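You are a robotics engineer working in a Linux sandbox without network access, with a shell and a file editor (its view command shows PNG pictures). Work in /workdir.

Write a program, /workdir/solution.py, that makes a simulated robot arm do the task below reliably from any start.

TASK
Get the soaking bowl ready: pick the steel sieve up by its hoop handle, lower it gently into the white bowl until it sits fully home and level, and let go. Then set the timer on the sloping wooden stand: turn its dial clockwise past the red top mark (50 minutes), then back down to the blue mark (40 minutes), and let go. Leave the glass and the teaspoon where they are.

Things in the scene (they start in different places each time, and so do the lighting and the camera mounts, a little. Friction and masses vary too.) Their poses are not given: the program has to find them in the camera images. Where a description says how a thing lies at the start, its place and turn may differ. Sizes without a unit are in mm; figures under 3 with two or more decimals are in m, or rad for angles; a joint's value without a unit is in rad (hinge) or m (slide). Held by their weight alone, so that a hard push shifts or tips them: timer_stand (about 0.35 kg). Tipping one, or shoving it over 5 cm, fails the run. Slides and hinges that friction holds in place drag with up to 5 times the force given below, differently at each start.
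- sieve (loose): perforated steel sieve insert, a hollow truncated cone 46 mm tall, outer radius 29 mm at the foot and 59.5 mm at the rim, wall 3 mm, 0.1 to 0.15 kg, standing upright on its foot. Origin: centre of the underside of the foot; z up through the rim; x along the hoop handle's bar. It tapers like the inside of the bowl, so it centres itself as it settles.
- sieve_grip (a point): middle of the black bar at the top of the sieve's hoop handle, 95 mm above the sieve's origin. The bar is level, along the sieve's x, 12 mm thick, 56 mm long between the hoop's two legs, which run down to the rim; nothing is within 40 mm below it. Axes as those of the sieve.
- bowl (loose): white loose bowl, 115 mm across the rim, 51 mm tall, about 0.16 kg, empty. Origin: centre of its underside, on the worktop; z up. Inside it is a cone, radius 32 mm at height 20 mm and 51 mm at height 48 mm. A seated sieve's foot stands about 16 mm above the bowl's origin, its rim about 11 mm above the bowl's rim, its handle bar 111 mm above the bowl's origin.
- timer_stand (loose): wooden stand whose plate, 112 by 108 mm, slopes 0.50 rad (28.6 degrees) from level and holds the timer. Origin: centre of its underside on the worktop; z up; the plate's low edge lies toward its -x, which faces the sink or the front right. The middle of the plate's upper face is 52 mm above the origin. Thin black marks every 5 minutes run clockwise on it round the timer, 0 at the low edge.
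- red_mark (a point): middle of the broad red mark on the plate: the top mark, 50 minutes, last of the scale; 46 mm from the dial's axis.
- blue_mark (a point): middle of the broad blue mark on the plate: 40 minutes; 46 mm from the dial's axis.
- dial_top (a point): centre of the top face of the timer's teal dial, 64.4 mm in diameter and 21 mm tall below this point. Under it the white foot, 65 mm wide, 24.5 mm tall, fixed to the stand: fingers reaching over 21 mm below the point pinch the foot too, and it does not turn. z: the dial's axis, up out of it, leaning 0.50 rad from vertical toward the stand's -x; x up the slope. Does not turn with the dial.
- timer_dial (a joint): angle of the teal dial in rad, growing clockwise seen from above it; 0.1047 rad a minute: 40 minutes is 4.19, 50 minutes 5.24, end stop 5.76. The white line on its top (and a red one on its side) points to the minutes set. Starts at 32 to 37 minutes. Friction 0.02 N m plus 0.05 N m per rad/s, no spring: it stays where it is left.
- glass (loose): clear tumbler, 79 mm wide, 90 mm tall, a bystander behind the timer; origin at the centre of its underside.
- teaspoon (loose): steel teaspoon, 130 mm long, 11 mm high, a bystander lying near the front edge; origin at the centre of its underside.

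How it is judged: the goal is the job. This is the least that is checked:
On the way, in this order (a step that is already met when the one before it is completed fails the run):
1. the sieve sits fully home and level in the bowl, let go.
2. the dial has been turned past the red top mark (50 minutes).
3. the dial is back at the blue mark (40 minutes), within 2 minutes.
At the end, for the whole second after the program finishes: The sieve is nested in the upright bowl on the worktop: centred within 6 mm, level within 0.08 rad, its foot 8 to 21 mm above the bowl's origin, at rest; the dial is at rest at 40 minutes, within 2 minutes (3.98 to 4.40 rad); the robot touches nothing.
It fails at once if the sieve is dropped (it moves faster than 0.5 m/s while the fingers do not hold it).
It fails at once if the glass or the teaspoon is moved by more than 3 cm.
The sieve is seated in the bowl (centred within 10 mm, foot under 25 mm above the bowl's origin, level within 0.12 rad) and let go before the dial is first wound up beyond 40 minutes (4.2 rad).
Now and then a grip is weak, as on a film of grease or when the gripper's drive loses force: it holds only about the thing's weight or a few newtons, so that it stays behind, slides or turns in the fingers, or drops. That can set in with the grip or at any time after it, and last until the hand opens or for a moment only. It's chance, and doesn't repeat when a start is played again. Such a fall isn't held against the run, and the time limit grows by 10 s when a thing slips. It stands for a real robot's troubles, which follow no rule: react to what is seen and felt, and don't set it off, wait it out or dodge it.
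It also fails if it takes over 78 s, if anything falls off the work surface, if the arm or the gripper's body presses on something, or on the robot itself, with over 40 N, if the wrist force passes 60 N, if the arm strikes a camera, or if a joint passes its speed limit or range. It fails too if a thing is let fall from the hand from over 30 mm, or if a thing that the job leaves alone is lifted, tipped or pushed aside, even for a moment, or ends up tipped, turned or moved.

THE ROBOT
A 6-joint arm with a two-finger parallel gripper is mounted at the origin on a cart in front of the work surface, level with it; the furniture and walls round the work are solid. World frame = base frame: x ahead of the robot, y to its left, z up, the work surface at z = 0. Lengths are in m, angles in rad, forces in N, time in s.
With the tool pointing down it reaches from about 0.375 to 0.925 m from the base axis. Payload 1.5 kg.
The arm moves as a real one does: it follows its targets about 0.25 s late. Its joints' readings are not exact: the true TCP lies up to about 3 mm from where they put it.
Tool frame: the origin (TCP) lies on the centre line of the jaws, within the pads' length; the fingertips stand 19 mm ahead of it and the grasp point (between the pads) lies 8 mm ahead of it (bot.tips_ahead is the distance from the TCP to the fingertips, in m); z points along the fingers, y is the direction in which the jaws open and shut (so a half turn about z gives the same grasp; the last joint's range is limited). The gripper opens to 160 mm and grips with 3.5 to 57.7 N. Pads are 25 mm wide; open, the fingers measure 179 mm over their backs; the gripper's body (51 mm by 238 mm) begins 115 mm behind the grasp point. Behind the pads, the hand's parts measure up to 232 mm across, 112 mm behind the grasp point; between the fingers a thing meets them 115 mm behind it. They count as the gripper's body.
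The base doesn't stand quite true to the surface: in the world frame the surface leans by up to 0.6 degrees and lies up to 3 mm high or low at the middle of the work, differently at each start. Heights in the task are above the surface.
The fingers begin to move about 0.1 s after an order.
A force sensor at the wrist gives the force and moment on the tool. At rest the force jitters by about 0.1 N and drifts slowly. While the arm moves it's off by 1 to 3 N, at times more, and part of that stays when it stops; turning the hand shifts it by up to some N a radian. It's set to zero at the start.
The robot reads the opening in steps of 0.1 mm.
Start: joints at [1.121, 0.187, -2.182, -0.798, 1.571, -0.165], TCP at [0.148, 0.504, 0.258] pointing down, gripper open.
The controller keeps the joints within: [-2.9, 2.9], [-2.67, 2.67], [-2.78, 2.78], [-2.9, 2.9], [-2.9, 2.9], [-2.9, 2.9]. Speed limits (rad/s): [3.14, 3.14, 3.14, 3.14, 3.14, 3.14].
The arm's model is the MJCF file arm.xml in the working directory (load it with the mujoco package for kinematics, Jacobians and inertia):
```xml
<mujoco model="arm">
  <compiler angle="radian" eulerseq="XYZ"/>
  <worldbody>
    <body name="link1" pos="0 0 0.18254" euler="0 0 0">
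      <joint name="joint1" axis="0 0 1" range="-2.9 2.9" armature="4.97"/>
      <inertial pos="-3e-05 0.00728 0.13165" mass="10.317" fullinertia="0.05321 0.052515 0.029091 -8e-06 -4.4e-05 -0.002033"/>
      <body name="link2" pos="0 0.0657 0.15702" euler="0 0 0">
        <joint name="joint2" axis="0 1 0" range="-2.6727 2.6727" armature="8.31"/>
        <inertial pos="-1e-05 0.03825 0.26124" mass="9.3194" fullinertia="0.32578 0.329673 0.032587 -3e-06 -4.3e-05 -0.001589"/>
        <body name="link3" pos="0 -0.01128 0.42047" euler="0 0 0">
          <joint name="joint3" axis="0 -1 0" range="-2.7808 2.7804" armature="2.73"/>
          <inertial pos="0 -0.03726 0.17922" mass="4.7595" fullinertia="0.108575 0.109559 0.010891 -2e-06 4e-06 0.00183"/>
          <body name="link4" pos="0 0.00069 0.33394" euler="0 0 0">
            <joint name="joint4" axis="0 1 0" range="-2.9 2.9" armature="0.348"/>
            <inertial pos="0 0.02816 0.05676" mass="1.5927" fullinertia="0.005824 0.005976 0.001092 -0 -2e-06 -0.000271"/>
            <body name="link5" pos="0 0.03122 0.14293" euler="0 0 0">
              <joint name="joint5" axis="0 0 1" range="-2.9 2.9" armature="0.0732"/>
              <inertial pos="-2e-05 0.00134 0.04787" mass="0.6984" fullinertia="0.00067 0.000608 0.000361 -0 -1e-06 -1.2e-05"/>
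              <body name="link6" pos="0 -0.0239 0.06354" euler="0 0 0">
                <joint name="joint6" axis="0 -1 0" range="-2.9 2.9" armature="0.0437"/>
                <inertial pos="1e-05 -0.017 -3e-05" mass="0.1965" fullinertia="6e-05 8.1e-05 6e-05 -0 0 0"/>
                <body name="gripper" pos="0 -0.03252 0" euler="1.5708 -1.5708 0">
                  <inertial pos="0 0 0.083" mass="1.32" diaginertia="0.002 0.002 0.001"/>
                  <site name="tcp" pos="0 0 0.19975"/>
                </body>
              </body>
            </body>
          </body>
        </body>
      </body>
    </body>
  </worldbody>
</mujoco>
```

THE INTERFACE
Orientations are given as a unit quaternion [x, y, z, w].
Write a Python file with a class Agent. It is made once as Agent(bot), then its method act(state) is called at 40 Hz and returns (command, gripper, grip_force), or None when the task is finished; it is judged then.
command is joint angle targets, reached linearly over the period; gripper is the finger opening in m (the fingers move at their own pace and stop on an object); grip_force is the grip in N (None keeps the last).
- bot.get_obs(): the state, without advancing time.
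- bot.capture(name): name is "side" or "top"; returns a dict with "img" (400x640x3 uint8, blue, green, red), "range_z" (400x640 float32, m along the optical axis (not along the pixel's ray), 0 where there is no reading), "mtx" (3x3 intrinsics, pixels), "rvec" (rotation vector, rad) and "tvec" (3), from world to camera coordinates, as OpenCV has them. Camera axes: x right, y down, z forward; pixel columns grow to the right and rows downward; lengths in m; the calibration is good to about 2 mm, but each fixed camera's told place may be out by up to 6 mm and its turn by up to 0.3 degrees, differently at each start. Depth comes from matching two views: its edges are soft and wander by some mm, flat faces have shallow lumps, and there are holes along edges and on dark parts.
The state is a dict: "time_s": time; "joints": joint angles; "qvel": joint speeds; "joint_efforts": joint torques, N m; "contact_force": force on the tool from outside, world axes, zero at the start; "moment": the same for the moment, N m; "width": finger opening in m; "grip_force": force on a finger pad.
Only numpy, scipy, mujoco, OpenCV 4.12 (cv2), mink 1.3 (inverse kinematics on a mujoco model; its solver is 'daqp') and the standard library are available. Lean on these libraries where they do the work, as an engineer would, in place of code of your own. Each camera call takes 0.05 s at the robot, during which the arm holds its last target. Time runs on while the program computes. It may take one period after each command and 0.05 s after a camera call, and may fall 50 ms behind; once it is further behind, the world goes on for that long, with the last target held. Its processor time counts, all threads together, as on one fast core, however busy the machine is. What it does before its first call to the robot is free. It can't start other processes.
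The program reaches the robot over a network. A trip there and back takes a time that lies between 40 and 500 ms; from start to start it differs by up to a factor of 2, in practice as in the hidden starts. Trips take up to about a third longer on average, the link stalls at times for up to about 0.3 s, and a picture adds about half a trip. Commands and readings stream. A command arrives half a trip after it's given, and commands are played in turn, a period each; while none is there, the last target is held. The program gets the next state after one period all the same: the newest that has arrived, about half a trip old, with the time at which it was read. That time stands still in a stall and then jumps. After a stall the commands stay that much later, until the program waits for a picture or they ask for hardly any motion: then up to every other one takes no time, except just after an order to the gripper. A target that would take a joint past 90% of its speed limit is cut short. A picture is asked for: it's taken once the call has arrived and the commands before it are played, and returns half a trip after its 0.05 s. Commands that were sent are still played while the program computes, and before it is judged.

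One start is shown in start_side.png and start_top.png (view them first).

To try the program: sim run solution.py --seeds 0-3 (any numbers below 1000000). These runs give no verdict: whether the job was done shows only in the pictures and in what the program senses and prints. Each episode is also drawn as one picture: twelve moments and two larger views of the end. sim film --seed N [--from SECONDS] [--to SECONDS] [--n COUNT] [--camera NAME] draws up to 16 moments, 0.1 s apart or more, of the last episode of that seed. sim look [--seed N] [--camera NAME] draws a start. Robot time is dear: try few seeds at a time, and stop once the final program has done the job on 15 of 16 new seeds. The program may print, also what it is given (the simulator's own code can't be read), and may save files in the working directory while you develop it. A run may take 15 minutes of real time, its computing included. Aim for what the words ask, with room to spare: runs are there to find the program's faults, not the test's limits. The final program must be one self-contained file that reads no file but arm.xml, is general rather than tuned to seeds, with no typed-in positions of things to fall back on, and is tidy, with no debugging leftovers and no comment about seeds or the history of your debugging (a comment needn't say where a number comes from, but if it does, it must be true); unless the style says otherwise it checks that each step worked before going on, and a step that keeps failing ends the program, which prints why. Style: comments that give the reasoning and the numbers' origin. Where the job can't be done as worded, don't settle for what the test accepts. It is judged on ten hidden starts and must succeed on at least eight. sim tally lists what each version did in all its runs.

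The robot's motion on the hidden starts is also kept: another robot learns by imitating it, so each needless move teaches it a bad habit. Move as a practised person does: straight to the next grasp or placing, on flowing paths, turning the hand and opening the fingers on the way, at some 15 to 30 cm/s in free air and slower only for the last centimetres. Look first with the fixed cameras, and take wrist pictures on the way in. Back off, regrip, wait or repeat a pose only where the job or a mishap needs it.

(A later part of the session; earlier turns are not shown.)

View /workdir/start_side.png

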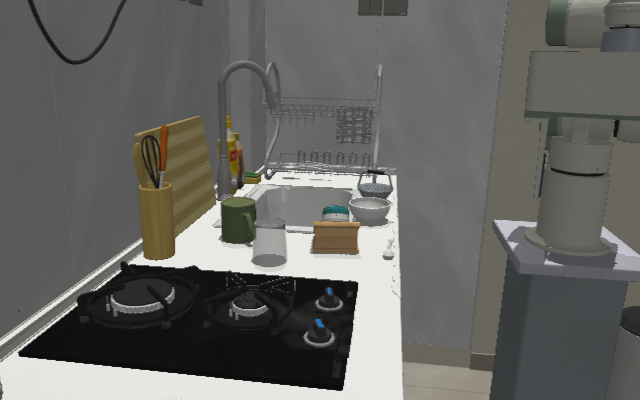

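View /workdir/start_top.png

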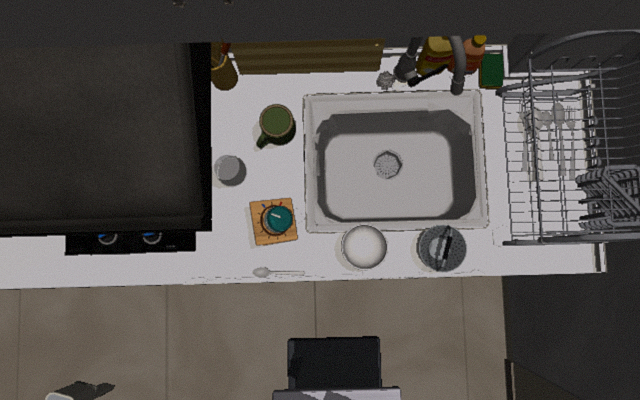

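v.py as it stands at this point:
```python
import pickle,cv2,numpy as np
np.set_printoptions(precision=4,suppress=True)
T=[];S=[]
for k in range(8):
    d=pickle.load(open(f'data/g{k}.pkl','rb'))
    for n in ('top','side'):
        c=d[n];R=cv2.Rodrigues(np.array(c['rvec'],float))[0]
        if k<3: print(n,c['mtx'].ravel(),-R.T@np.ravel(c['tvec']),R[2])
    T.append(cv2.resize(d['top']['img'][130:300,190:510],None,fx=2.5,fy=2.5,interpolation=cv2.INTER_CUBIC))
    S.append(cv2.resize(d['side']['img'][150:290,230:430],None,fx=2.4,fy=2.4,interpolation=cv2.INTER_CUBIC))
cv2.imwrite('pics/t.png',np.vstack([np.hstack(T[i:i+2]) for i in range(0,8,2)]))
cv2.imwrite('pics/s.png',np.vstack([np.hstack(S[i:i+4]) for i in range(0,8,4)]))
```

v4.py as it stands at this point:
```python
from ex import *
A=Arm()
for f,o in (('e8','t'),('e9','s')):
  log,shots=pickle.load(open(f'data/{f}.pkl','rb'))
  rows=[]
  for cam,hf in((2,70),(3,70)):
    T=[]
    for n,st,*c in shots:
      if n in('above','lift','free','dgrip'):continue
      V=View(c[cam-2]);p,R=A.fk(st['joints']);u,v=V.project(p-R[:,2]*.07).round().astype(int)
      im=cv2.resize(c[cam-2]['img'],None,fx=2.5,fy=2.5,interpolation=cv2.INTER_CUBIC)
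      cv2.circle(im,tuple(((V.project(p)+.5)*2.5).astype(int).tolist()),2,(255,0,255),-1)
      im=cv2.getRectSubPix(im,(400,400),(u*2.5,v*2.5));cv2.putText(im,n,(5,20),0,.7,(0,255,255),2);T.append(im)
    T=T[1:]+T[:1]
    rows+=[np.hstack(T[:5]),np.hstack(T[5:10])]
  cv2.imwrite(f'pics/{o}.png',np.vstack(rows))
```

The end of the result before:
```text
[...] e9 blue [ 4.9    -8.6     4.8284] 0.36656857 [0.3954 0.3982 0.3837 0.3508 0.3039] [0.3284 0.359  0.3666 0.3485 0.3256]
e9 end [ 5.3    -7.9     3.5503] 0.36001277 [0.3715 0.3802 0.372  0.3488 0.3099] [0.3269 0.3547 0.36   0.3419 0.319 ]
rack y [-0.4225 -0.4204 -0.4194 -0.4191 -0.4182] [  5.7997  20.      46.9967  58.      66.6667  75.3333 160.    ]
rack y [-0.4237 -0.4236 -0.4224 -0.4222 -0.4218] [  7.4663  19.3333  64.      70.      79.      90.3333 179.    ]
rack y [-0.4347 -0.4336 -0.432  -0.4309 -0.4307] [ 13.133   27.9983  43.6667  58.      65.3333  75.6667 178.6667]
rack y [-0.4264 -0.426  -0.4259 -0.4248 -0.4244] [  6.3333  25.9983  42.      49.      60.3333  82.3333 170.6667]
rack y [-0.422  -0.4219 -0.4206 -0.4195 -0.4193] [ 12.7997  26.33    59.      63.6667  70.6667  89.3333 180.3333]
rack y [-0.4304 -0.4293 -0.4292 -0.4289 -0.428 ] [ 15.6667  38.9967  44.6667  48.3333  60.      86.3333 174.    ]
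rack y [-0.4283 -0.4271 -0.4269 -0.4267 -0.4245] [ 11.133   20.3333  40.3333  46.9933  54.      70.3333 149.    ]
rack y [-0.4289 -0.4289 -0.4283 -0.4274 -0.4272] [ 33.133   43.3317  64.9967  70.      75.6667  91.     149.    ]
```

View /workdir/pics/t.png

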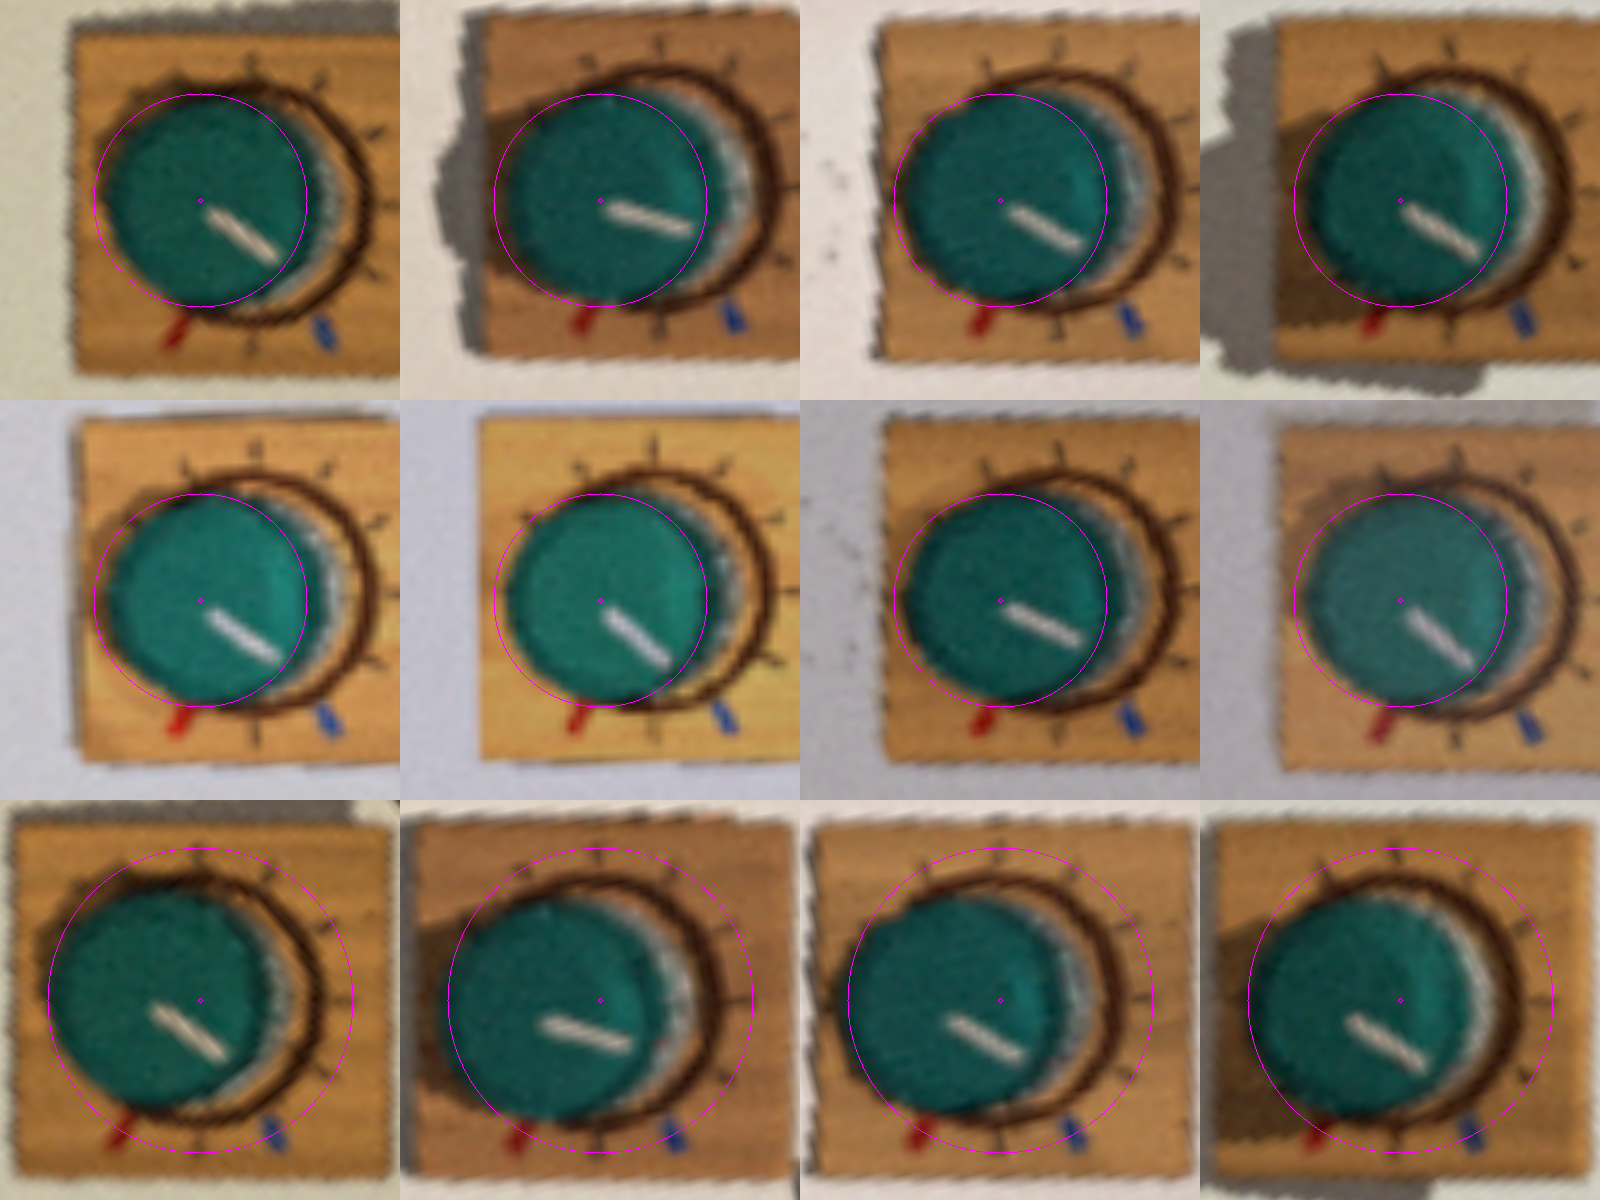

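```bash
cd /workdir; cat > solution.py <<'E'
"""Nest the sieve in the bowl, then wind the timer past 50 minutes and back to 40.

Everything is found with the top camera. Its told pose can be out by a centimetre at the worktop,
so places are kept in the camera's own idea of the world, and one picture of the hand, taken just
before the fingers first close, gives the shift from there to the arm's idea of it.
The job is a generator that yields once per control period. Units: m, rad, N, s.
"""
from collections import deque, namedtuple

import cv2
import mink
import mujoco
import numpy as np
from scipy.ndimage import gaussian_filter1d, map_coordinates
from scipy.optimize import least_squares
from scipy.spatial.transform import Rotation

cv2.setNumThreads(1)  # the time of all threads is charged, so more of them gain nothing

DT = 0.025
UP = np.array([0.0, 0.0, 1.0])

# Sizes from the task's description.
BAR_H, BAR_LENGTH, BAR_THICK = 0.095, 0.056, 0.012
BOWL_H, SEAT_H = 0.051, 0.016
SIEVE_INSIDE = np.array([[0.0, 0.003], [0.027, 0.003], [0.058, 0.046]])  # (radius, height), mid-wall
SLOPE, PLATE_H, PLATE_HALF = 0.50, 0.052, (0.056, 0.054)
DIAL_R, DIAL_H, DIAL_TOP = 0.0322, 0.021, 0.0455  # DIAL_TOP: foot plus dial, above the plate
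BLUE, RED, MARK_R = 4.19, 5.24, 0.046
REACH = (0.375, 0.925)

# Sizes measured in the top camera's pictures.
BOWL_LIP_R = 0.0535          # where the bowl's shaded inside meets its bright rim
SIEVE_FLOOR_R = 0.027        # the bright disc in the bottom of the sieve
PANEL_HALF = (0.022, 0.115)  # the grey panel on the back of the hand
PANEL_BEHIND = 0.19975       # it lies in the flange's plane, this far behind the TCP in arm.xml

# Choices.
CRUISE, ACCEL, WRIST_SPEED = 0.28, 0.7, 1.6
GRIP = 15.0           # ten times the sieve's weight, yet the pads slide before the wrist is overloaded
BAR_OPENING = 0.050   # 19 mm a side: twice the camera's error, which is not yet known on the way in
DIAL_OPENING = 0.088  # 12 mm a side
BAR_DEPTH = 0.017     # fingertips this far past the middle of the bar
DIAL_DEPTH = 0.015    # and past the dial's top: 6 mm short of pinching the fixed foot
CARRY_GAP = 0.020     # foot over the bowl's rim; more than BAR_DEPTH, so a sliding sieve cannot foul it
STANDOFF = 0.065      # length of the straight-in and straight-out legs, before corners are rounded
OVERWIND = 0.21       # two minutes past the red mark, which is three short of the end stop
JAW_LAG = 0.12        # jaws just behind the dial's line: the camera then sees the line at both marks
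WRIST_RANGE = 2.8     # the last joint's limit is 2.9
MAX_FORCE = 45.0      # the run is lost at 60 N
TRIES = 4

Sieve = namedtuple("Sieve", "bar along axis")  # the bar's middle and direction; the cone's axis
Timer = namedtuple("Timer", "top axes blue red")  # dial's top; plate's axes; the marks' dial angles


class Failure(Exception):
    """The job cannot go on; the message says why."""


# ---------------------------------------------------------------- geometry

def unit(v):
    return v / np.linalg.norm(v)


def rot(axis, angle):
    return Rotation.from_rotvec(np.asarray(axis, float) * angle).as_matrix()


def circle(n):
    a = np.arange(n) * 2 * np.pi / n
    return np.c_[np.cos(a), np.sin(a), np.zeros(n)]


def square(half, step):
    """A level grid of points round the origin, shaped (n, n, 3)."""
    s = np.arange(-half, half + step / 2, step)
    x, y = np.meshgrid(s, s)
    return np.stack([x, y, 0 * x], axis=-1)


def on_dial(angle):
    """Direction of a dial angle in the plate's axes: 0 at the low edge, growing clockwise."""
    return np.stack([-np.cos(angle), np.sin(angle), np.zeros_like(angle)], axis=-1)


def hand_axes(fingers, jaws):
    return np.c_[np.cross(jaws, fingers), jaws, fingers]


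def tilt(axis):
    return np.arccos(np.clip(axis[2], -1, 1))


def best_place(score, guess, reach):
    """The level offset from guess, within reach, that maximises score: coarse, then fine."""
    for half, step in ((reach, 0.0015), (0.002, 0.0004)):
        places = guess + square(half, step).reshape(-1, 3)
        scores = score(places[:, None])
        guess = places[scores.argmax()]
    return guess, scores.max()


# ---------------------------------------------------------------- seeing

class View:
    """One picture, with its colours as ratios so that lighting and shadows matter little."""

    def __init__(self, shot):
        b, g, r = np.moveaxis(shot["img"].astype(np.float32), -1, 0)
        total = b + g + r + 30  # the constant keeps noise in black parts from looking coloured
        self.grey = (b + g + r) / 3
        self.teal = (np.minimum(g, b + 15) - r) / total
        self.warm = (r - b) / total
        self.red = (r - g) / total
        self.depth = shot["range_z"]
        self.K = np.asarray(shot["mtx"], float)
        self.R = cv2.Rodrigues(np.asarray(shot["rvec"], float))[0]
        self.eye = -self.R.T @ np.ravel(shot["tvec"])

    def project(self, points):
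        h = (points - self.eye) @ (self.K @ self.R).T
        return h[..., :2] / h[..., 2:]

    def rays(self, uv):
        return ((uv - self.K[:2, 2]) / np.diag(self.K)[:2]) @ self.R[:2] + self.R[2]

    def at_height(self, uv, z):
        d = self.rays(uv)
        return self.eye + d * (z - self.eye[2]) / d[..., 2:]

    def sample(self, image, points):
        uv = self.project(points)
        return map_coordinates(image, [uv[..., 1], uv[..., 0]], order=1, mode="nearest")

    def cloud(self):
        v, u = np.nonzero(self.depth > 0)
        return self.eye + self.rays(np.c_[u, v]) * self.depth[v, u, None]


class Worktop:
    """The plane of the work surface as the camera sees it."""

    def __init__(self, cloud):
        radius = np.hypot(cloud[:, 0], cloud[:, 1])
        p = cloud[(np.abs(cloud[:, 2]) < 0.03) & (cloud[:, 0] > REACH[0]) & (radius < REACH[1])][::7]
        if len(p) < 200:
            raise Failure("the worktop is not in view")
        design = np.c_[p[:, :2], np.ones(len(p))]
        keep = np.abs(p[:, 2] - np.median(p[:, 2])) < 0.012
        for band in (0.008, 0.006, 0.005):
            self.plane = np.linalg.lstsq(design[keep], p[keep, 2], rcond=None)[0]
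            keep = np.abs(design @ self.plane - p[:, 2]) < band
        self.middle = p[keep].mean(axis=0)

    def z(self, p):
        return p[..., :2] @ self.plane[:2] + self.plane[2]

    def height(self, p):
        return p[..., 2] - self.z(p)

    def above(self, p, height):
        return np.array([p[0], p[1], self.z(p) + height])


def find_vessels(cloud, worktop):
    """Rough places of hollow rings the size of the bowl or sieve: (with a handle, without), best first."""
    cell, corner, shape = 0.004, np.array([REACH[0] - 0.08, -REACH[1]]), (160, 464)
    h = worktop.height(cloud)
    ij = np.round((cloud[:, :2] - corner) / cell).astype(int)
    ok = (ij >= 0).all(axis=1) & (ij < shape).all(axis=1) & (h < 0.2)
    xy, h, flat = cloud[ok, :2], h[ok], np.ravel_multi_index(ij[ok].T, shape)
    size = shape[0] * shape[1]
    relief = np.bincount(flat, h.clip(0), size) / np.bincount(flat, minlength=size).clip(1)
    relief = relief.reshape(shape)
    radius = np.linalg.norm(square(0.08, cell), axis=-1)

    def share(mask, inner, outer):
        ring = ((radius >= inner) & (radius < outer)).astype(np.float32)
        return cv2.filter2D(mask.astype(np.float32), -1, ring / ring.sum())

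    # Depth blurs a thin rim down to about 35 mm: look for that, with clear ground round it.
    score = share((relief > 0.02) & (relief < 0.075), 0.044, 0.056) + share(relief < 0.018, 0.066, 0.078) - 1
    handled, bare = [], []
    while score.max() > 0.45:
        i, j = np.unravel_index(score.argmax(), shape)
        cv2.circle(score, (int(j), int(i)), int(0.09 / cell), -1, -1)
        place = corner + cell * np.array([i, j])
        inside = h[np.hypot(*(xy - place).T) < 0.045]
        if len(inside) and np.mean(inside > 0.065) < 0.4:  # the timer is solid, not hollow
            (handled if np.mean(inside > 0.065) > 0.015 else bare).append(place)
    return handled, bare


def fit_circle(view, guess, radius, outward, reach):
    """Centre of a level circle across which the picture brightens (outward=1) or darkens (-1)."""
    def score(centres):
        inner, outer = (view.sample(view.grey, centres + circle(60) * (radius + d)) for d in (-0.002, 0.002))
        # tanh: many points on a faint edge should outvote a few on a shadow's hard one.
        return np.tanh(4 * outward * (outer - inner) / (outer + inner + 1)).mean(axis=1)
    return best_place(score, guess, reach)


def find_bowl(view, worktop, rough):
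    rim, _ = fit_circle(view, worktop.above(rough, BOWL_H), BOWL_LIP_R, 1, 0.009)
    return worktop.above(rim, 0.0)


def find_bar(view, guess):
    """Middle and direction of the black bar near guess, taken to be level and at guess's height."""
    points = guess + square(0.065, 0.001)
    grey = view.sample(view.grey, points)
    # Closing wipes out what is dark but thinner than the bar: holes, outlines, the legs' shadows.
    solid = cv2.morphologyEx(grey, cv2.MORPH_CLOSE, cv2.getStructuringElement(cv2.MORPH_ELLIPSE, (7, 7)))
    near = np.linalg.norm(points - guess, axis=-1) < 0.04
    darkest = np.unravel_index(np.where(near, solid, np.inf).argmin(), solid.shape)
    black, steel = solid[darkest], np.median(grey[near])
    for share in (0.45, 0.3, 0.2):  # go darker if a shadow clings to the bar
        _, labels = cv2.connectedComponents((solid <= black + share * (steel - black)).astype(np.uint8))
        blob = points[labels == labels[darkest]]
        if len(blob) < 100:
            break
        variances, directions = np.linalg.eigh(np.cov(blob[:, :2].T))
        thick, length = np.sqrt(12 * variances)  # the sides of a filled rectangle
        if thick < 1.15 * BAR_THICK and 0.45 * BAR_LENGTH < length < 1.15 * BAR_LENGTH:
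            return blob.mean(axis=0), np.r_[directions[:, 1], 0.0]
    raise Failure("cannot make out the sieve's handle bar")


def find_fallen_sieve(view, worktop, points):
    """Pose of a sieve that may lean or lie on its side, from the depth points round it.

    The bar's image leaves three things open: its height, its slope and the cone's swing about it.
    """
    heights = worktop.height(points)
    tall = points[heights > 0.065]
    if len(tall) < 15:
        raise Failure("the sieve is nowhere to be seen on the worktop")
    blurred = cv2.blur(view.grey, (3, 3))
    around = (np.median(tall, axis=0) + square(0.06, 0.002)).reshape(-1, 3)
    middle, direction = find_bar(view, around[view.sample(blurred, around).argmin()])
    sight = (view.eye - middle) / (view.eye - middle)[2]
    wall = points[heights > 0.015]
    wall = wall[::max(1, len(wall) // 300)]

    def pose(height, slope, swing):
        bar = middle + sight * (height - worktop.height(middle))
        along = unit(direction + sight * np.tan(slope))
        return Sieve(bar, along, rot(along, swing) @ unit(UP - along * along[2]))

    def gaps(x):
        bar, _, axis = pose(*x)
        rel = wall - (bar - BAR_H * axis)
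        z = rel @ axis
        rz = np.c_[np.sqrt(np.abs((rel ** 2).sum(axis=1) - z ** 2)), z]
        a, side = SIEVE_INSIDE[1], SIEVE_INSIDE[2] - SIEVE_INSIDE[1]
        nearest = a + np.clip((rz - a) @ side / (side @ side), 0, 1)[:, None] * side
        return np.linalg.norm(rz - nearest, axis=1)

    leans = np.linspace(-1, 1, 9)
    seeds = [(h, slope, swing) for h in (0.077, 0.095, 0.113) for slope in leans for swing in leans]
    seeds.sort(key=lambda x: np.minimum(gaps(x), 0.012).sum())
    fits = [least_squares(gaps, x, loss="arctan", f_scale=0.005, x_scale=(0.01, 0.1, 0.1), max_nfev=15)
            for x in seeds[:3]]
    sieve = pose(*min(fits, key=lambda fit: fit.cost).x)
    if tilt(sieve.axis) < 0.3:
        # Nearly upright, the bright floor shows, and gives the lean far more finely than depth.
        guess = sieve.bar - (BAR_H - SIEVE_INSIDE[0, 1]) * sieve.axis
        floor, _ = fit_circle(view, guess, SIEVE_FLOOR_R, -1, 0.015)
        axis = unit(sieve.bar - floor)
        sieve = Sieve(sieve.bar, unit(sieve.along - axis * (sieve.along @ axis)), axis)
    return sieve


def outline(field, level, uv):
    """Sub-pixel outline of the biggest patch near pixel uv in which field exceeds level."""
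    half, zoom = 45, 3
    u, v = np.maximum(np.round(uv).astype(int) - half, 0)
    crop = cv2.resize(field[v:v + 2 * half, u:u + 2 * half], None, fx=zoom, fy=zoom)
    contours, _ = cv2.findContours((crop > level).astype(np.uint8), cv2.RETR_EXTERNAL, cv2.CHAIN_APPROX_NONE)
    return (max(contours, key=cv2.contourArea)[::2, 0] + 0.5) / zoom - 0.5 + (u, v)


def outside(uv, corners):
    """Signed distance of pixels from the convex hull of corners."""
    hull = corners[cv2.convexHull(corners.astype(np.float32), returnPoints=False)[:, 0]]
    edges = np.roll(hull, -1, axis=0) - hull
    normals = np.c_[edges[:, 1], -edges[:, 0]] / np.hypot(*edges.T)[:, None]
    return (uv @ normals.T - (hull * normals).sum(axis=1)).max(axis=1)


def find_timer(view, worktop):
    """Fit the plate's and the dial's outlines, then find the two marks on the plate."""
    mask = cv2.morphologyEx((view.teal > 0.09).astype(np.uint8), cv2.MORPH_OPEN, np.ones((5, 5), np.uint8))
    _, _, stats, centres = cv2.connectedComponentsWithStats(mask)
    rough_z = worktop.middle[2] + PLATE_H + 0.03  # half way up the dial

    def warmth(uv, radius):
        return np.median(view.sample(view.warm, view.at_height(uv, rough_z) + circle(36) * radius))

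    # The dial is the biggest teal patch with wood round it.
    patches = [(area, uv) for area, uv in zip(stats[1:, cv2.CC_STAT_AREA], centres[1:])
               if area > 150 and warmth(uv, 0.047) > warmth(uv, 0.11) + 0.06]
    if not patches:
        raise Failure("cannot find the timer")
    uv = max(patches, key=lambda patch: patch[0])[1]
    dial = view.at_height(uv, rough_z)
    dial_edge = outline(view.teal, np.median(view.sample(view.teal, dial + square(0.018, 0.003))) / 2, uv)
    plate_edge = outline(np.maximum(view.warm, 2 * view.teal), (warmth(uv, 0.047) + warmth(uv, 0.11)) / 2, uv)
    z = worktop.z(dial) + PLATE_H
    plate = np.array([[x * PLATE_HALF[0], y * PLATE_HALF[1], dz]
                      for x in (-1, 1) for y in (-1, 1) for dz in (0, -0.006)])
    drum = np.vstack([circle(24) * DIAL_R + UP * h for h in (DIAL_TOP - DIAL_H, DIAL_TOP)])

    def frame(x):
        return np.array([x[0], x[1], z]), rot(UP, x[2]) @ rot([0, 1, 0], -SLOPE)

    def misfit(x):
        # x[3:] let each outline lie evenly in or out: thresholds and rounded edges shrink them.
        origin, axes = frame(x)
        return np.r_[outside(plate_edge, view.project(origin + plate @ axes.T)) - x[3],
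                     outside(dial_edge, view.project(origin + drum @ axes.T)) - x[4]]

    middle = view.at_height(plate_edge, z).mean(axis=0)
    uphill = middle - dial  # the dial leans out over the low side
    start = [middle[0], middle[1], np.arctan2(uphill[1], uphill[0]), 0, -1]
    origin, axes = frame(least_squares(misfit, start, loss="cauchy", f_scale=0.4, max_nfev=25,
                                       x_scale=(0.002, 0.002, 0.05, 1, 1)).x)

    def mark(field, expected):
        angles = expected + np.linspace(-0.25, 0.25, 51)
        radii = MARK_R + np.array([[-0.001], [0.001], [0.003]])  # the dial can hide the inner end
        profile = view.sample(field, origin + (on_dial(angles)[:, None] * radii) @ axes.T).mean(axis=1)
        if profile.max() - np.median(profile) < 0.04:
            raise Failure("the timer's marks are not where its plate's outline puts them")
        return np.average(angles, weights=np.maximum(profile - (profile.max() + np.median(profile)) / 2, 0))

    return Timer(origin + DIAL_TOP * axes[:, 2], axes, mark(-view.warm, BLUE), mark(view.red, RED))


def read_dial(view, timer):
    """The angle of the white line, or None if it cannot be seen."""
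    angles = np.arange(2.5, 5.9, 0.015)
    # The line may miss the supposed centre by a little if the stand has been nudged.
    asides = np.linspace(-0.003, 0.003, 13)[:, None, None]
    radii = np.linspace(0.006, 0.025, 10)[:, None]
    along, across = ((on_dial(a) @ timer.axes.T)[:, None, None] for a in (angles, angles + np.pi / 2))
    left, line, right = (view.sample(view.teal, timer.top + along * radii + across * (asides + d))
                         for d in (-0.004, 0, 0.004))
    # Teal on both sides, not on the line: the edge of a finger or of the hand does not score.
    score = (np.minimum(left, right) - line).clip(0).mean(axis=2).max(axis=1)
    if score.max() < 0.04:
        return None
    close = np.abs(angles - angles[score.argmax()]) < 0.3
    return np.average(angles, weights=close * np.maximum(score - 0.8 * score.max(), 0))


def find_hand(view, tcp, axes):
    """Where the camera sees a hand that is about at tcp, by the panel on its back; None if it does not."""
    centre = tcp - PANEL_BEHIND * axes[:, 2]
    x, y, z = ((view.cloud() - centre) @ axes).T
    on_panel = (np.abs(x) < 0.012) & (np.abs(y) > 0.06) & (np.abs(y) < 0.1) & (np.abs(z) < 0.02)
    if on_panel.sum() < 50:
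        return None
    # Points on the panel's border and their outward normals; the wrist covers its middle.
    sides = [(s * PANEL_HALF[0], e * d, 0, s, 0, 0)
             for s in (-1, 1) for e in (-1, 1) for d in np.linspace(0.052, 0.108, 14)]
    ends = [(d, s * PANEL_HALF[1], 0, 0, s, 0) for s in (-1, 1) for d in np.linspace(-0.015, 0.015, 10)]
    border, normals = (part @ axes.T for part in np.hsplit(np.array(sides + ends), 2))

    def score(centres):  # the panel is grey, its frame beige
        panel, rim = (view.sample(view.warm, centres + border + normals * d) for d in (-0.002, 0.0015))
        return np.tanh((rim - panel) / 0.08).mean(axis=1)

    seen, quality = best_place(score, centre + UP * np.median(z[on_panel]) / axes[2, 2], 0.018)
    return tcp + seen - centre if quality > 0.15 else None


# ---------------------------------------------------------------- moving

class Kinematics:
    def __init__(self):
        self.model = mujoco.MjModel.from_xml_path("arm.xml")
        self.data = mujoco.MjData(self.model)
        self.config = mink.Configuration(self.model)
        self.task = mink.FrameTask("tcp", "site", position_cost=1.0, orientation_cost=0.3, lm_damping=0.5)

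    def pose(self, q):
        self.data.qpos[:] = q
        mujoco.mj_kinematics(self.model, self.data)
        site = self.data.site("tcp")
        return site.xpos.copy(), site.xmat.reshape(3, 3).copy()

    def solve(self, tcp, axes, q, rounds=2):
        self.config.update(q)
        self.task.set_target(mink.SE3.from_rotation_and_translation(mink.SO3.from_matrix(axes), tcp))
        for _ in range(rounds):  # no limits here: grasp() picks the wrist's turn that respects them
            step = mink.solve_ik(self.config, [self.task], 1.0, "daqp", damping=1e-6, limits=[])
            self.config.integrate_inplace(step, 1.0)
        return self.config.q.copy()

    def reach(self, tcp, axes, q):
        """Joints for a distant pose. The search starts with the base swung round to face it."""
        here = self.pose(q)[0]
        seed = q.copy()
        seed[0] += np.arctan2(tcp[1], tcp[0]) - np.arctan2(here[1], here[0])
        goal = self.solve(tcp, axes, seed, rounds=25)
        if np.linalg.norm(self.pose(goal)[0] - tcp) > 0.001 or (np.abs(goal) > self.model.jnt_range[:, 1])[:5].any():
            raise Failure(f"cannot reach {np.round(tcp, 3)}")
        return goal

    def grasp(self, tcp, axes, q, turns=(0.0,)):
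        """As reach, with the jaws whichever way round is nearest and leaves the wrist room for turns."""
        if axes[:, 1] @ self.pose(q)[1][:, 1] < 0:
            axes = axes * (-1, -1, 1)
        goal = self.reach(tcp, axes, q)
        options = [a for a in goal[5] + np.pi * np.arange(-2, 3)
                   if np.abs(a + np.r_[0.0, turns]).max() < WRIST_RANGE]
        if not options:
            raise Failure("the wrist has no room for the turn")
        goal[5] = min(options, key=lambda a: abs(a - q[5]))
        return goal


def rounded_path(corners):
    """Points a millimetre apart along corners, bends rounded; the first and last 25 mm stay straight."""
    corners = [c for i, c in enumerate(corners) if i == 0 or np.linalg.norm(c - corners[i - 1]) > 1e-5]
    legs = np.linalg.norm(np.diff(corners, axis=0), axis=1)
    room = legs / 2
    room[[0, -1]] = np.maximum(room, legs - 0.025)[[0, -1]]
    t = np.linspace(0, 1, 80)[:, None]
    points = [corners[0]]
    for i, (before, corner, after) in enumerate(zip(corners, corners[1:], corners[2:])):
        cut = np.minimum(room[i:i + 2], 2 * room[i:i + 2].min())
        points.append(corner + (1 - t) ** 2 * cut[0] * unit(before - corner) + t ** 2 * cut[1] * unit(after - corner))
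    points = np.vstack(points + [corners[-1]])
    arc = np.r_[0, np.cumsum(np.linalg.norm(np.diff(points, axis=0), axis=1))]
    s = np.linspace(0, arc[-1], int(arc[-1] / 0.001) + 8)
    return s, np.c_[tuple(np.interp(s, arc, axis) for axis in points.T)]


def time_path(s, points, cap):
    """Distance along the path at each period, within the speeds cap and the acceleration limit."""
    ds = s[1]
    bend = np.linalg.norm(np.gradient(np.gradient(points, ds, axis=0), ds, axis=0), axis=1)
    limit = np.minimum(cap ** 2, ACCEL / (bend + 1e-6))
    limit[[0, -1]] = 0
    ramp = 2 * ACCEL * s  # speed squared may change by this much along the way
    speed = np.sqrt(np.minimum(np.minimum.accumulate(limit - ramp) + ramp,
                               np.minimum.accumulate((limit + ramp)[::-1])[::-1] - ramp).clip(0))
    t = np.r_[0, np.cumsum(2 * ds / (speed[1:] + speed[:-1]))]
    travelled = np.interp(np.arange(-2 * DT, t[-1] + 3 * DT, DT), t, s)
    return np.r_[gaussian_filter1d(travelled, 1.5, mode="nearest"), s[-1]]


# ---------------------------------------------------------------- the job

class Agent:
    def __init__(self, bot):
        self.bot = bot
        self.arm = Kinematics()
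        self.state = bot.get_obs()
        self.q = np.array(self.state["joints"], float)  # the targets being sent
        self.opening = self.state["width"]
        self.lifts = deque(maxlen=12)                   # the latest upward forces on the hand
        self.job = self.run()

    def act(self, state):
        self.state = state
        self.lifts.append(state["contact_force"][2])
        try:
            if np.linalg.norm(state["contact_force"]) > MAX_FORCE:
                raise Failure("the hand has run into something")
            next(self.job)
        except StopIteration:
            return None
        except Failure as failure:
            print(f"Stopped at {state['time_s']:.1f} s: {failure}.")
            return None
        return self.q.copy(), self.opening, GRIP

    def run(self):
        sieve, angle = self.survey()
        yield from self.nest_sieve(sieve)
        yield from self.set_timer(angle)

    # ---- senses

    def look(self):
        view = View(self.bot.capture("top"))
        self.state = self.bot.get_obs()
        return view

    def target(self):
        return self.arm.pose(self.q)

    def actual(self):
        return self.arm.pose(self.state["joints"])

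    def lift(self):
        """Upward force on the hand, rid of single spikes."""
        return np.median(list(self.lifts)[-3:])

    def holds(self, thickness):
        return abs(self.state["width"] - thickness) < 0.004

    def survey(self):
        """Find everything before moving. Returns the sieve and the dial's angle."""
        for tries_left in reversed(range(TRIES)):
            view = self.look()
            try:
                cloud = view.cloud()
                self.worktop = Worktop(cloud)
                handled, bare = find_vessels(cloud, self.worktop)
                if not handled or not bare:
                    raise Failure("cannot find both the sieve and the bowl")
                self.bowl = find_bowl(view, self.worktop, bare[0])
                sieve = Sieve(*find_bar(view, self.worktop.above(handled[0], BAR_H)), UP)
                self.timer = find_timer(view, self.worktop)
                angle = read_dial(view, self.timer)
                if angle is None:
                    raise Failure("cannot read the dial")
            except Failure:
                if not tries_left:
                    raise
            else:
                # Until the hand has been seen, all that is known is that the worktop is near z = 0.
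                self.shift = -UP * self.worktop.middle[2]
                self.registered = False
                return sieve, angle

    def register_camera(self):
        """Learn the shift from the camera's places to the arm's, from a picture of the resting hand."""
        yield from self.wait(0.35)  # the arm trails its targets by a quarter of a second
        for _ in range(TRIES):
            view = self.look()
            tcp, axes = self.actual()
            seen = find_hand(view, tcp - self.shift, axes)
            if seen is not None:
                self.shift, self.registered = tcp - seen, True
                return
        raise Failure("cannot see the hand to register the camera")

    # ---- motions

    def wait(self, seconds, until=lambda: False):
        for _ in range(round(seconds / DT)):
            if until():
                return True
            yield
        return until()

    def move(self, via, goal, opening=None, landing=0.025, stop=lambda: False):
        """One flowing move to the joints goal, rounding the corners via. False if stop cut it short.

        The hand turns and the fingers take up opening only between the first and last 3 cm, where
        they are clear of things. The move slows towards its end, to the speed landing.
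        """
        start = self.q.copy()
        s, points = rounded_path([self.target()[0], *via, self.arm.pose(goal)[0]])
        margin = min(0.03, s[-1] / 4)
        span = s[-1] - 2 * margin
        # The eased turn peaks at 1.5 times its mean rate.
        cruise = min(CRUISE, WRIST_SPEED * span / (1.5 * np.abs(goal - start).max() + 1e-6))
        cap = np.minimum(cruise, np.minimum(0.04 + 4 * s, landing + 3 * (s[-1] - s)))
        for travelled in time_path(s, points, cap):
            if stop():
                return False
            if opening is not None and travelled > margin:
                self.opening = opening
            u = np.clip((travelled - margin) / span, 0, 1)
            # Blending joints, not rotations, turns the wrist the way round that its range allows.
            axes = self.arm.pose(start + (goal - start) * u * u * (3 - 2 * u))[1]
            self.q = self.arm.solve(np.array([np.interp(travelled, s, c) for c in points.T]), axes, self.q)
            yield
        return True

    def ease(self, goal, seconds):
        """A small move, or a turn of the wrist alone, straight in joint space."""
        start = self.q.copy()
        for u in np.linspace(0, np.pi, round(seconds / DT) + 1)[1:]:
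            self.q = start + (goal - start) * (1 - np.cos(u)) / 2
            yield

    def twist(self, angle):
        """Turn the hand about its own axis, clockwise as seen from behind it."""
        yield from self.ease(self.q + np.eye(6)[5] * angle, 0.5 + abs(angle) / 1.1)

    def swing(self, end):
        """The corner that bends a long way to end round the base, if any is needed."""
        start = self.target()[0]
        middle = (start + end) / 2
        radius = np.mean([np.hypot(*start[:2]), np.hypot(*end[:2])])
        if np.hypot(*middle[:2]) > radius - 0.03:
            return []
        return [np.r_[unit(middle[:2]) * radius, middle[2]]]

    def close_on(self, thickness, goal=None):
        """Close gently, while easing to the joints goal if given. True if the fingers meet that thickness."""
        for _ in self.ease(self.q if goal is None else goal, 0.3):
            # Most of the gap but not all of it, so that the hand is in place before a pad touches.
            self.opening = max(self.opening - 0.08 * DT, thickness - 0.004)
            yield
        while self.opening > thickness - 0.004:
            self.opening -= 0.08 * DT
            yield
        self.opening = 0.0
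        yield from self.wait(1.5, lambda: self.state["grip_force"] > 0.5 * GRIP and self.holds(thickness))
        return self.holds(thickness)

    def let_go(self, opening):
        self.opening = opening
        if not (yield from self.wait(2.0, lambda: self.state["width"] > opening - 0.018)):
            raise Failure("the fingers do not open")

    # ---- the sieve

    def nest_sieve(self, sieve):
        clear = self.clear_spot(sieve)
        for _ in range(TRIES):
            upright = tilt(sieve.axis) < 0.03
            felt_home = (yield from self.pick_sieve(sieve)) and (yield from self.place_sieve(sieve))
            yield from self.let_go(BAR_OPENING)
            if felt_home and upright:
                return
            print("The sieve may not be home; looking.")
            sieve = yield from self.inspect_sieve(clear)
            foot = sieve.bar - BAR_H * sieve.axis
            # Only the bowl holds a level sieve off the worktop. The task allows 0.08 rad.
            if tilt(sieve.axis) < 0.05 and abs(self.worktop.height(foot) - SEAT_H) < 0.008:
                return
        raise Failure("the sieve will not sit in the bowl")

    def clear_spot(self, sieve):
        """Where the hand can wait without hiding the sieve or the bowl: back the way it came."""
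        bearing = max(np.arctan2(p[1], p[0]) for p in (sieve.bar, self.bowl)) + 0.55
        return np.array([np.cos(bearing), np.sin(bearing), 0]) * (REACH[0] + 0.07) + UP * 0.2

    def pick_sieve(self, sieve):
        """Take the bar across its middle. True if it is between the fingers."""
        # A leaning sieve is met half way, so the hand leans no more when it has set it upright.
        fingers = -unit(sieve.axis + UP)
        axes = hand_axes(fingers, unit(np.cross(fingers, sieve.along)))
        place = sieve.bar + fingers * (BAR_DEPTH - self.bot.tips_ahead)
        goal = self.arm.grasp(place + self.shift, axes, self.q)
        entry = place + self.shift - fingers * (STANDOFF + 0.01)
        yield from self.move(self.swing(entry) + [entry], goal, BAR_OPENING)
        if not self.registered:
            yield from self.register_camera()
            goal = self.arm.solve(place + self.shift, self.target()[1], self.q, rounds=4)
        return (yield from self.close_on(BAR_THICK, goal))

    def place_sieve(self, sieve):
        """Carry the sieve over and lower it until the bowl bears it. True if that is where home is."""
        tcp, axes = self.target()
        right = Rotation.align_vectors([UP], [sieve.axis])[0].as_matrix()
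        home = self.bowl + UP * (SEAT_H + BAR_H) + self.shift + right @ (tcp - sieve.bar - self.shift)
        over = home + UP * (BOWL_H + CARRY_GAP - SEAT_H)
        goal = self.arm.reach(home + UP * 0.0015, right @ axes, self.q)
        unloaded = np.median(self.lifts)

        def borne():  # the sieve's weight is off the hand, and the hand has begun to press
            return self.lift() > unloaded + 1.5

        def lost():
            return not self.holds(BAR_THICK)

        def hit():  # well above the sensor's error in motion
            return self.lift() > unloaded + 5.0

        yield from self.move([np.r_[tcp[:2], over[2]], over], goal, landing=0.01, stop=lambda: lost() or hit())
        # Feel for the seat. The arm pushes back about 5 N per mm, so keeping the target within
        # 2 mm of the last reading bounds the force however late that reading is.
        for _ in range(round(3.0 / DT)):
            tcp, axes = self.target()
            z = self.actual()[0][2]
            if lost() or hit() or z < home[2] - 0.005 or (borne() and z < home[2] + 0.004):
                break
            if tcp[2] > z - 0.002:
                self.q = self.arm.solve(tcp - UP * 0.008 * DT, axes, self.q)
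            yield
        if borne() and not lost():  # ease off, so that the arm does not spring down on letting go
            tcp, axes = self.actual()
            self.q = self.arm.solve(tcp, axes, self.q)
        # A sieve that leans, or has slid in the fingers, meets the bowl early.
        return borne() and not lost() and np.linalg.norm(self.actual()[0] - home) < 0.004

    def inspect_sieve(self, clear):
        """Move aside and find the sieve, and the bowl if it is still empty."""
        tcp, axes = self.target()
        search = (tcp - self.shift)[:2]
        out = tcp - axes[:, 2] * max(clear[2] - tcp[2], 0.02)
        level = hand_axes(-UP, unit(axes[:, 1] * (1, 1, 0)))
        yield from self.move([out] + self.swing(clear), self.arm.reach(clear, level, self.q), landing=CRUISE)
        for tries_left in reversed(range(TRIES)):
            yield from self.wait(0.35)
            view = self.look()
            cloud = view.cloud()
            empty = [p for p in find_vessels(cloud, self.worktop)[1] if np.linalg.norm(p - self.bowl[:2]) < 0.08]
            # It fell somewhere under the hand's way; the timer and anything tall are not it.
            near = ((np.linalg.norm(cloud[:, :2] - search, axis=1) < 0.33)
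                    & (np.linalg.norm(cloud[:, :2] - self.timer.top[:2], axis=1) > 0.11)
                    & (self.worktop.height(cloud) < 0.15) & self.new_or_moved(view, cloud))
            try:
                sieve = find_fallen_sieve(view, self.worktop, cloud[near])
            except Failure:
                if not tries_left:
                    raise
            else:
                if empty:
                    self.bowl = find_bowl(view, self.worktop, empty[0])
                return sieve

    # ---- the timer

    def set_timer(self, angle):
        timer = self.timer
        normal = timer.axes[:, 2]
        place = timer.top + self.shift + normal * (self.bot.tips_ahead - DIAL_DEPTH)
        entry = place + normal * STANDOFF
        tcp, axes = self.target()
        way_in = [np.r_[tcp[:2], max(tcp[2], self.bowl[2] + self.shift[2] + SEAT_H + BAR_H + STANDOFF + 0.01)], entry]
        wound = False
        for _ in range(TRIES):
            peak = angle if wound else timer.red + OVERWIND
            axes = hand_axes(-normal, timer.axes @ on_dial(angle - JAW_LAG))
            goal = self.arm.grasp(place, axes, self.q, turns=(peak - angle, timer.blue - angle))
            if way_in is None:  # the open fingers are still round the dial
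                yield from self.twist(goal[5] - self.q[5])
            else:
                yield from self.move(way_in, goal, DIAL_OPENING)
            yield from self.wait(2.0, lambda: np.linalg.norm(self.actual()[0] - place) < 0.012)
            if not (yield from self.close_on(2 * DIAL_R)):
                yield from self.let_go(DIAL_OPENING)
                raise Failure("the dial is not between the fingers")

            if not wound:
                yield from self.twist(peak - angle)
                yield from self.wait(0.25)
                angle = read_dial(self.look(), timer)
                wound = angle is not None and angle > timer.red + OVERWIND / 3
            if wound:
                yield from self.twist(timer.blue - angle)
                yield from self.wait(2.0, lambda: abs(self.state["joints"][5] - self.q[5]) < 0.1)
            yield from self.let_go(DIAL_OPENING)
            if not wound and angle is not None:
                print("The dial slipped short of the red mark; taking a new grip.")
                way_in = None
                continue

            yield from self.move([], self.arm.reach(entry, self.target()[1], self.q), landing=CRUISE)
            yield from self.wait(0.25)
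            angle, way_in = read_dial(self.look(), timer), []
            if angle is None:
                raise Failure("cannot read the dial")
            wound = wound or angle > timer.red + OVERWIND / 3
            if wound and abs(angle - timer.blue) < 0.105:  # one minute, half of what the task allows
                return
            print("The dial is not at the blue mark; taking a new grip.")
        raise Failure("the dial keeps slipping")
E
cat > t3.py <<'E'
from solution import *
import pickle,time,glob
np.set_printoptions(precision=4,suppress=True,linewidth=200)
class Bot:
    tips_ahead=.019
    def __init__(s,shot): s.shot=shot
    def get_obs(s): return dict(joints=np.array([1.121,.187,-2.19,-.792,1.571,-.165]),width=.16)
    def capture(s,n): return s.shot
for k in range(8):
  for cam in('top','top2'):
    shot=pickle.load(open(f'data/g{k}.pkl','rb'))[cam];a=Agent(Bot(shot));t=time.process_time();s,ang=a.survey();t=time.process_time()-t
    V=View(shot);P=V.cloud();m=(np.linalg.norm(P[:,:2]-s.bar[:2],axis=1)<.13)&(a.worktop.height(P)<.15)
    t2=time.process_time();f=find_fallen_sieve(V,a.worktop,P[m]);t2=time.process_time()-t2
    print(k,round(t,2),s.bar,np.round(np.arctan(s.along[1]/s.along[0]),3),a.bowl,a.timer.top,np.array([a.timer.blue-BLUE,a.timer.red-RED,ang/.10472]),'|',(f.bar-s.bar)*1000,f.axis[:2],round(t2,2))
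for f in('e8','e9'):
  log,shots=pickle.load(open(f'data/{f}.pkl','rb'));a=Agent(Bot(shots[0][2]));a.survey()
  print([(n,read_dial(View(c),a.timer)) for n,st,c,_ in shots if n in('start','pre','dial','red','blue','end')])
E
OMP_NUM_THREADS=1 python t3.py
```

```text
0 0.16 [ 0.4924 -0.0069  0.0918] -0.16 [ 0.4885 -0.2685 -0.0035] [0.6082 0.1971 0.0885] [ 0.0234  0.0058 35.7932] | [-0.1775 -0.0745 -1.1527] [ 0.0093 -0.01  ] 0.08
0 0.15 [ 0.4923 -0.0069  0.0916] -0.158 [ 0.4889 -0.2685 -0.0037] [0.6082 0.1971 0.0885] [ 0.0231  0.0055 35.7831] | [ 0.3558 -0.1101 -1.5305] [ 0.0179 -0.0022] 0.07
1 0.15 [ 0.5017 -0.2364  0.1019] 0.406 [ 0.5005 -0.0671  0.0077] [0.6317 0.1326 0.1012] [ 0.0353  0.0066 32.6984] | [-0.3048  0.      0.3455] [ 0.0763 -0.1119] 0.07
1 0.1 [ 0.5016 -0.2364  0.1021] 0.404 [ 0.5005 -0.0667  0.0076] [0.6317 0.1326 0.101 ] [ 0.0347  0.0085 32.6779] | [-0.1262 -0.0971 -0.462 ] [-0.0125 -0.1345] 0.04
2 0.1 [ 0.4894 -0.0745  0.0973] -0.596 [ 0.4884 -0.2799  0.0028] [0.5919 0.1404 0.0952] [ 0.0247  0.013  35.0518] | [-0.2368 -0.2221 -0.2785] [0.0132 0.0112] 0.04
2 0.1 [ 0.4897 -0.0747  0.097 ] -0.592 [ 0.4884 -0.2799  0.0024] [0.5919 0.1404 0.0948] [ 0.0257  0.0116 35.0123] | [ 0.0226 -0.0415 -0.0952] [0.0079 0.0113] 0.04
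3 0.09 [ 0.5015 -0.2508  0.0987] -0.813 [ 0.4958 -0.0643  0.0052] [0.639  0.1435 0.1002] [ 0.0317  0.0265 35.4881] | [ 0.0307 -0.0115  0.1567] [ 0.0072 -0.0161] 0.04
3 0.11 [ 0.5015 -0.2507  0.0989] -0.813 [ 0.4958 -0.0643  0.0054] [0.639  0.1434 0.1006] [ 0.0286  0.0262 35.5271] | [0.0942 0.2878 2.4139] [ 0.008  -0.0186] 0.07
4 0.14 [ 0.4924 -0.2784  0.0926] -0.581 [ 0.4969 -0.0461 -0.0033] [0.5961 0.1851 0.0873] [ 0.0223  0.0045 35.8971] | [-0.0063  0.5856  2.1995] [0.0333 0.0014] 0.07
4 0.14 [ 0.4924 -0.2784  0.0924] -0.582 [ 0.4969 -0.0461 -0.0034] [0.5961 0.1851 0.0873] [ 0.0241  0.0042 35.8586] | [-0.0075  0.2098  0.535 ] [0.0338 0.0005] 0.07
5 0.14 [ 0.5001 -0.0267  0.0835] -0.799 [ 0.4859 -0.2803 -0.0133] [0.569  0.1957 0.0822] [ 0.0286  0.015  36.8081] | [-0.2731  0.2693 -0.5722] [ 0.0069 -0.0155] 0.06
5 0.13 [ 0.5    -0.0265  0.0832] -0.8 [ 0.4859 -0.2802 -0.0137] [0.5691 0.1957 0.0822] [ 0.0292  0.0169 36.8221] | [-0.089   0.1462  0.0109] [ 0.0105 -0.02  ] 0.06
6 0.14 [ 0.4981 -0.0178  0.0955] 0.588 [ 0.4939 -0.2401 -0.0011] [0.5986 0.1392 0.0951] [ 0.0271  0.0071 34.1645] | [-0.1094  0.0293  2.0215] [-0.014   0.0026] 0.07
6 0.13 [ 0.4979 -0.0179  0.0957] 0.593 [ 0.4939 -0.2399 -0.0009] [0.5985 0.1392 0.0952] [ 0.0271  0.0085 34.1842] | [-0.4308 -0.0554  1.4481] [-0.0211  0.0042] 0.07
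7 0.15 [ 0.5056 -0.2629  0.0973] -0.3 [ 0.4964 -0.0654  0.0021] [0.5605 0.1405 0.0937] [ 0.0274  0.0168 36.6965] | [ 0.0113 -0.131  -0.9089] [ 0.0174 -0.007 ] 0.08
7 0.13 [ 0.5056 -0.2629  0.097 ] -0.3 [ 0.4965 -0.0654  0.0018] [0.5605 0.1405 0.0934] [ 0.0242  0.0149 36.6892] | [ 0.4323 -0.2228 -1.0085] [ 0.0203 -0.0079] 0.07
[('start', np.float64(3.4241806012557534)), ('pre', np.float64(3.4256061527362216)), ('dial', np.float64(3.4252674967475216)), ('red', None), ('blue', np.float64(4.07102453655117)), ('end', np.float64(4.0953384590886195))]
[('start', np.float64(3.7482645072738645)), ('pre', np.float64(3.7493516932284314)), ('dial', None), ('red', None), ('blue', np.float64(4.142521028259633)), ('end', np.float64(4.107171334699536))]
```

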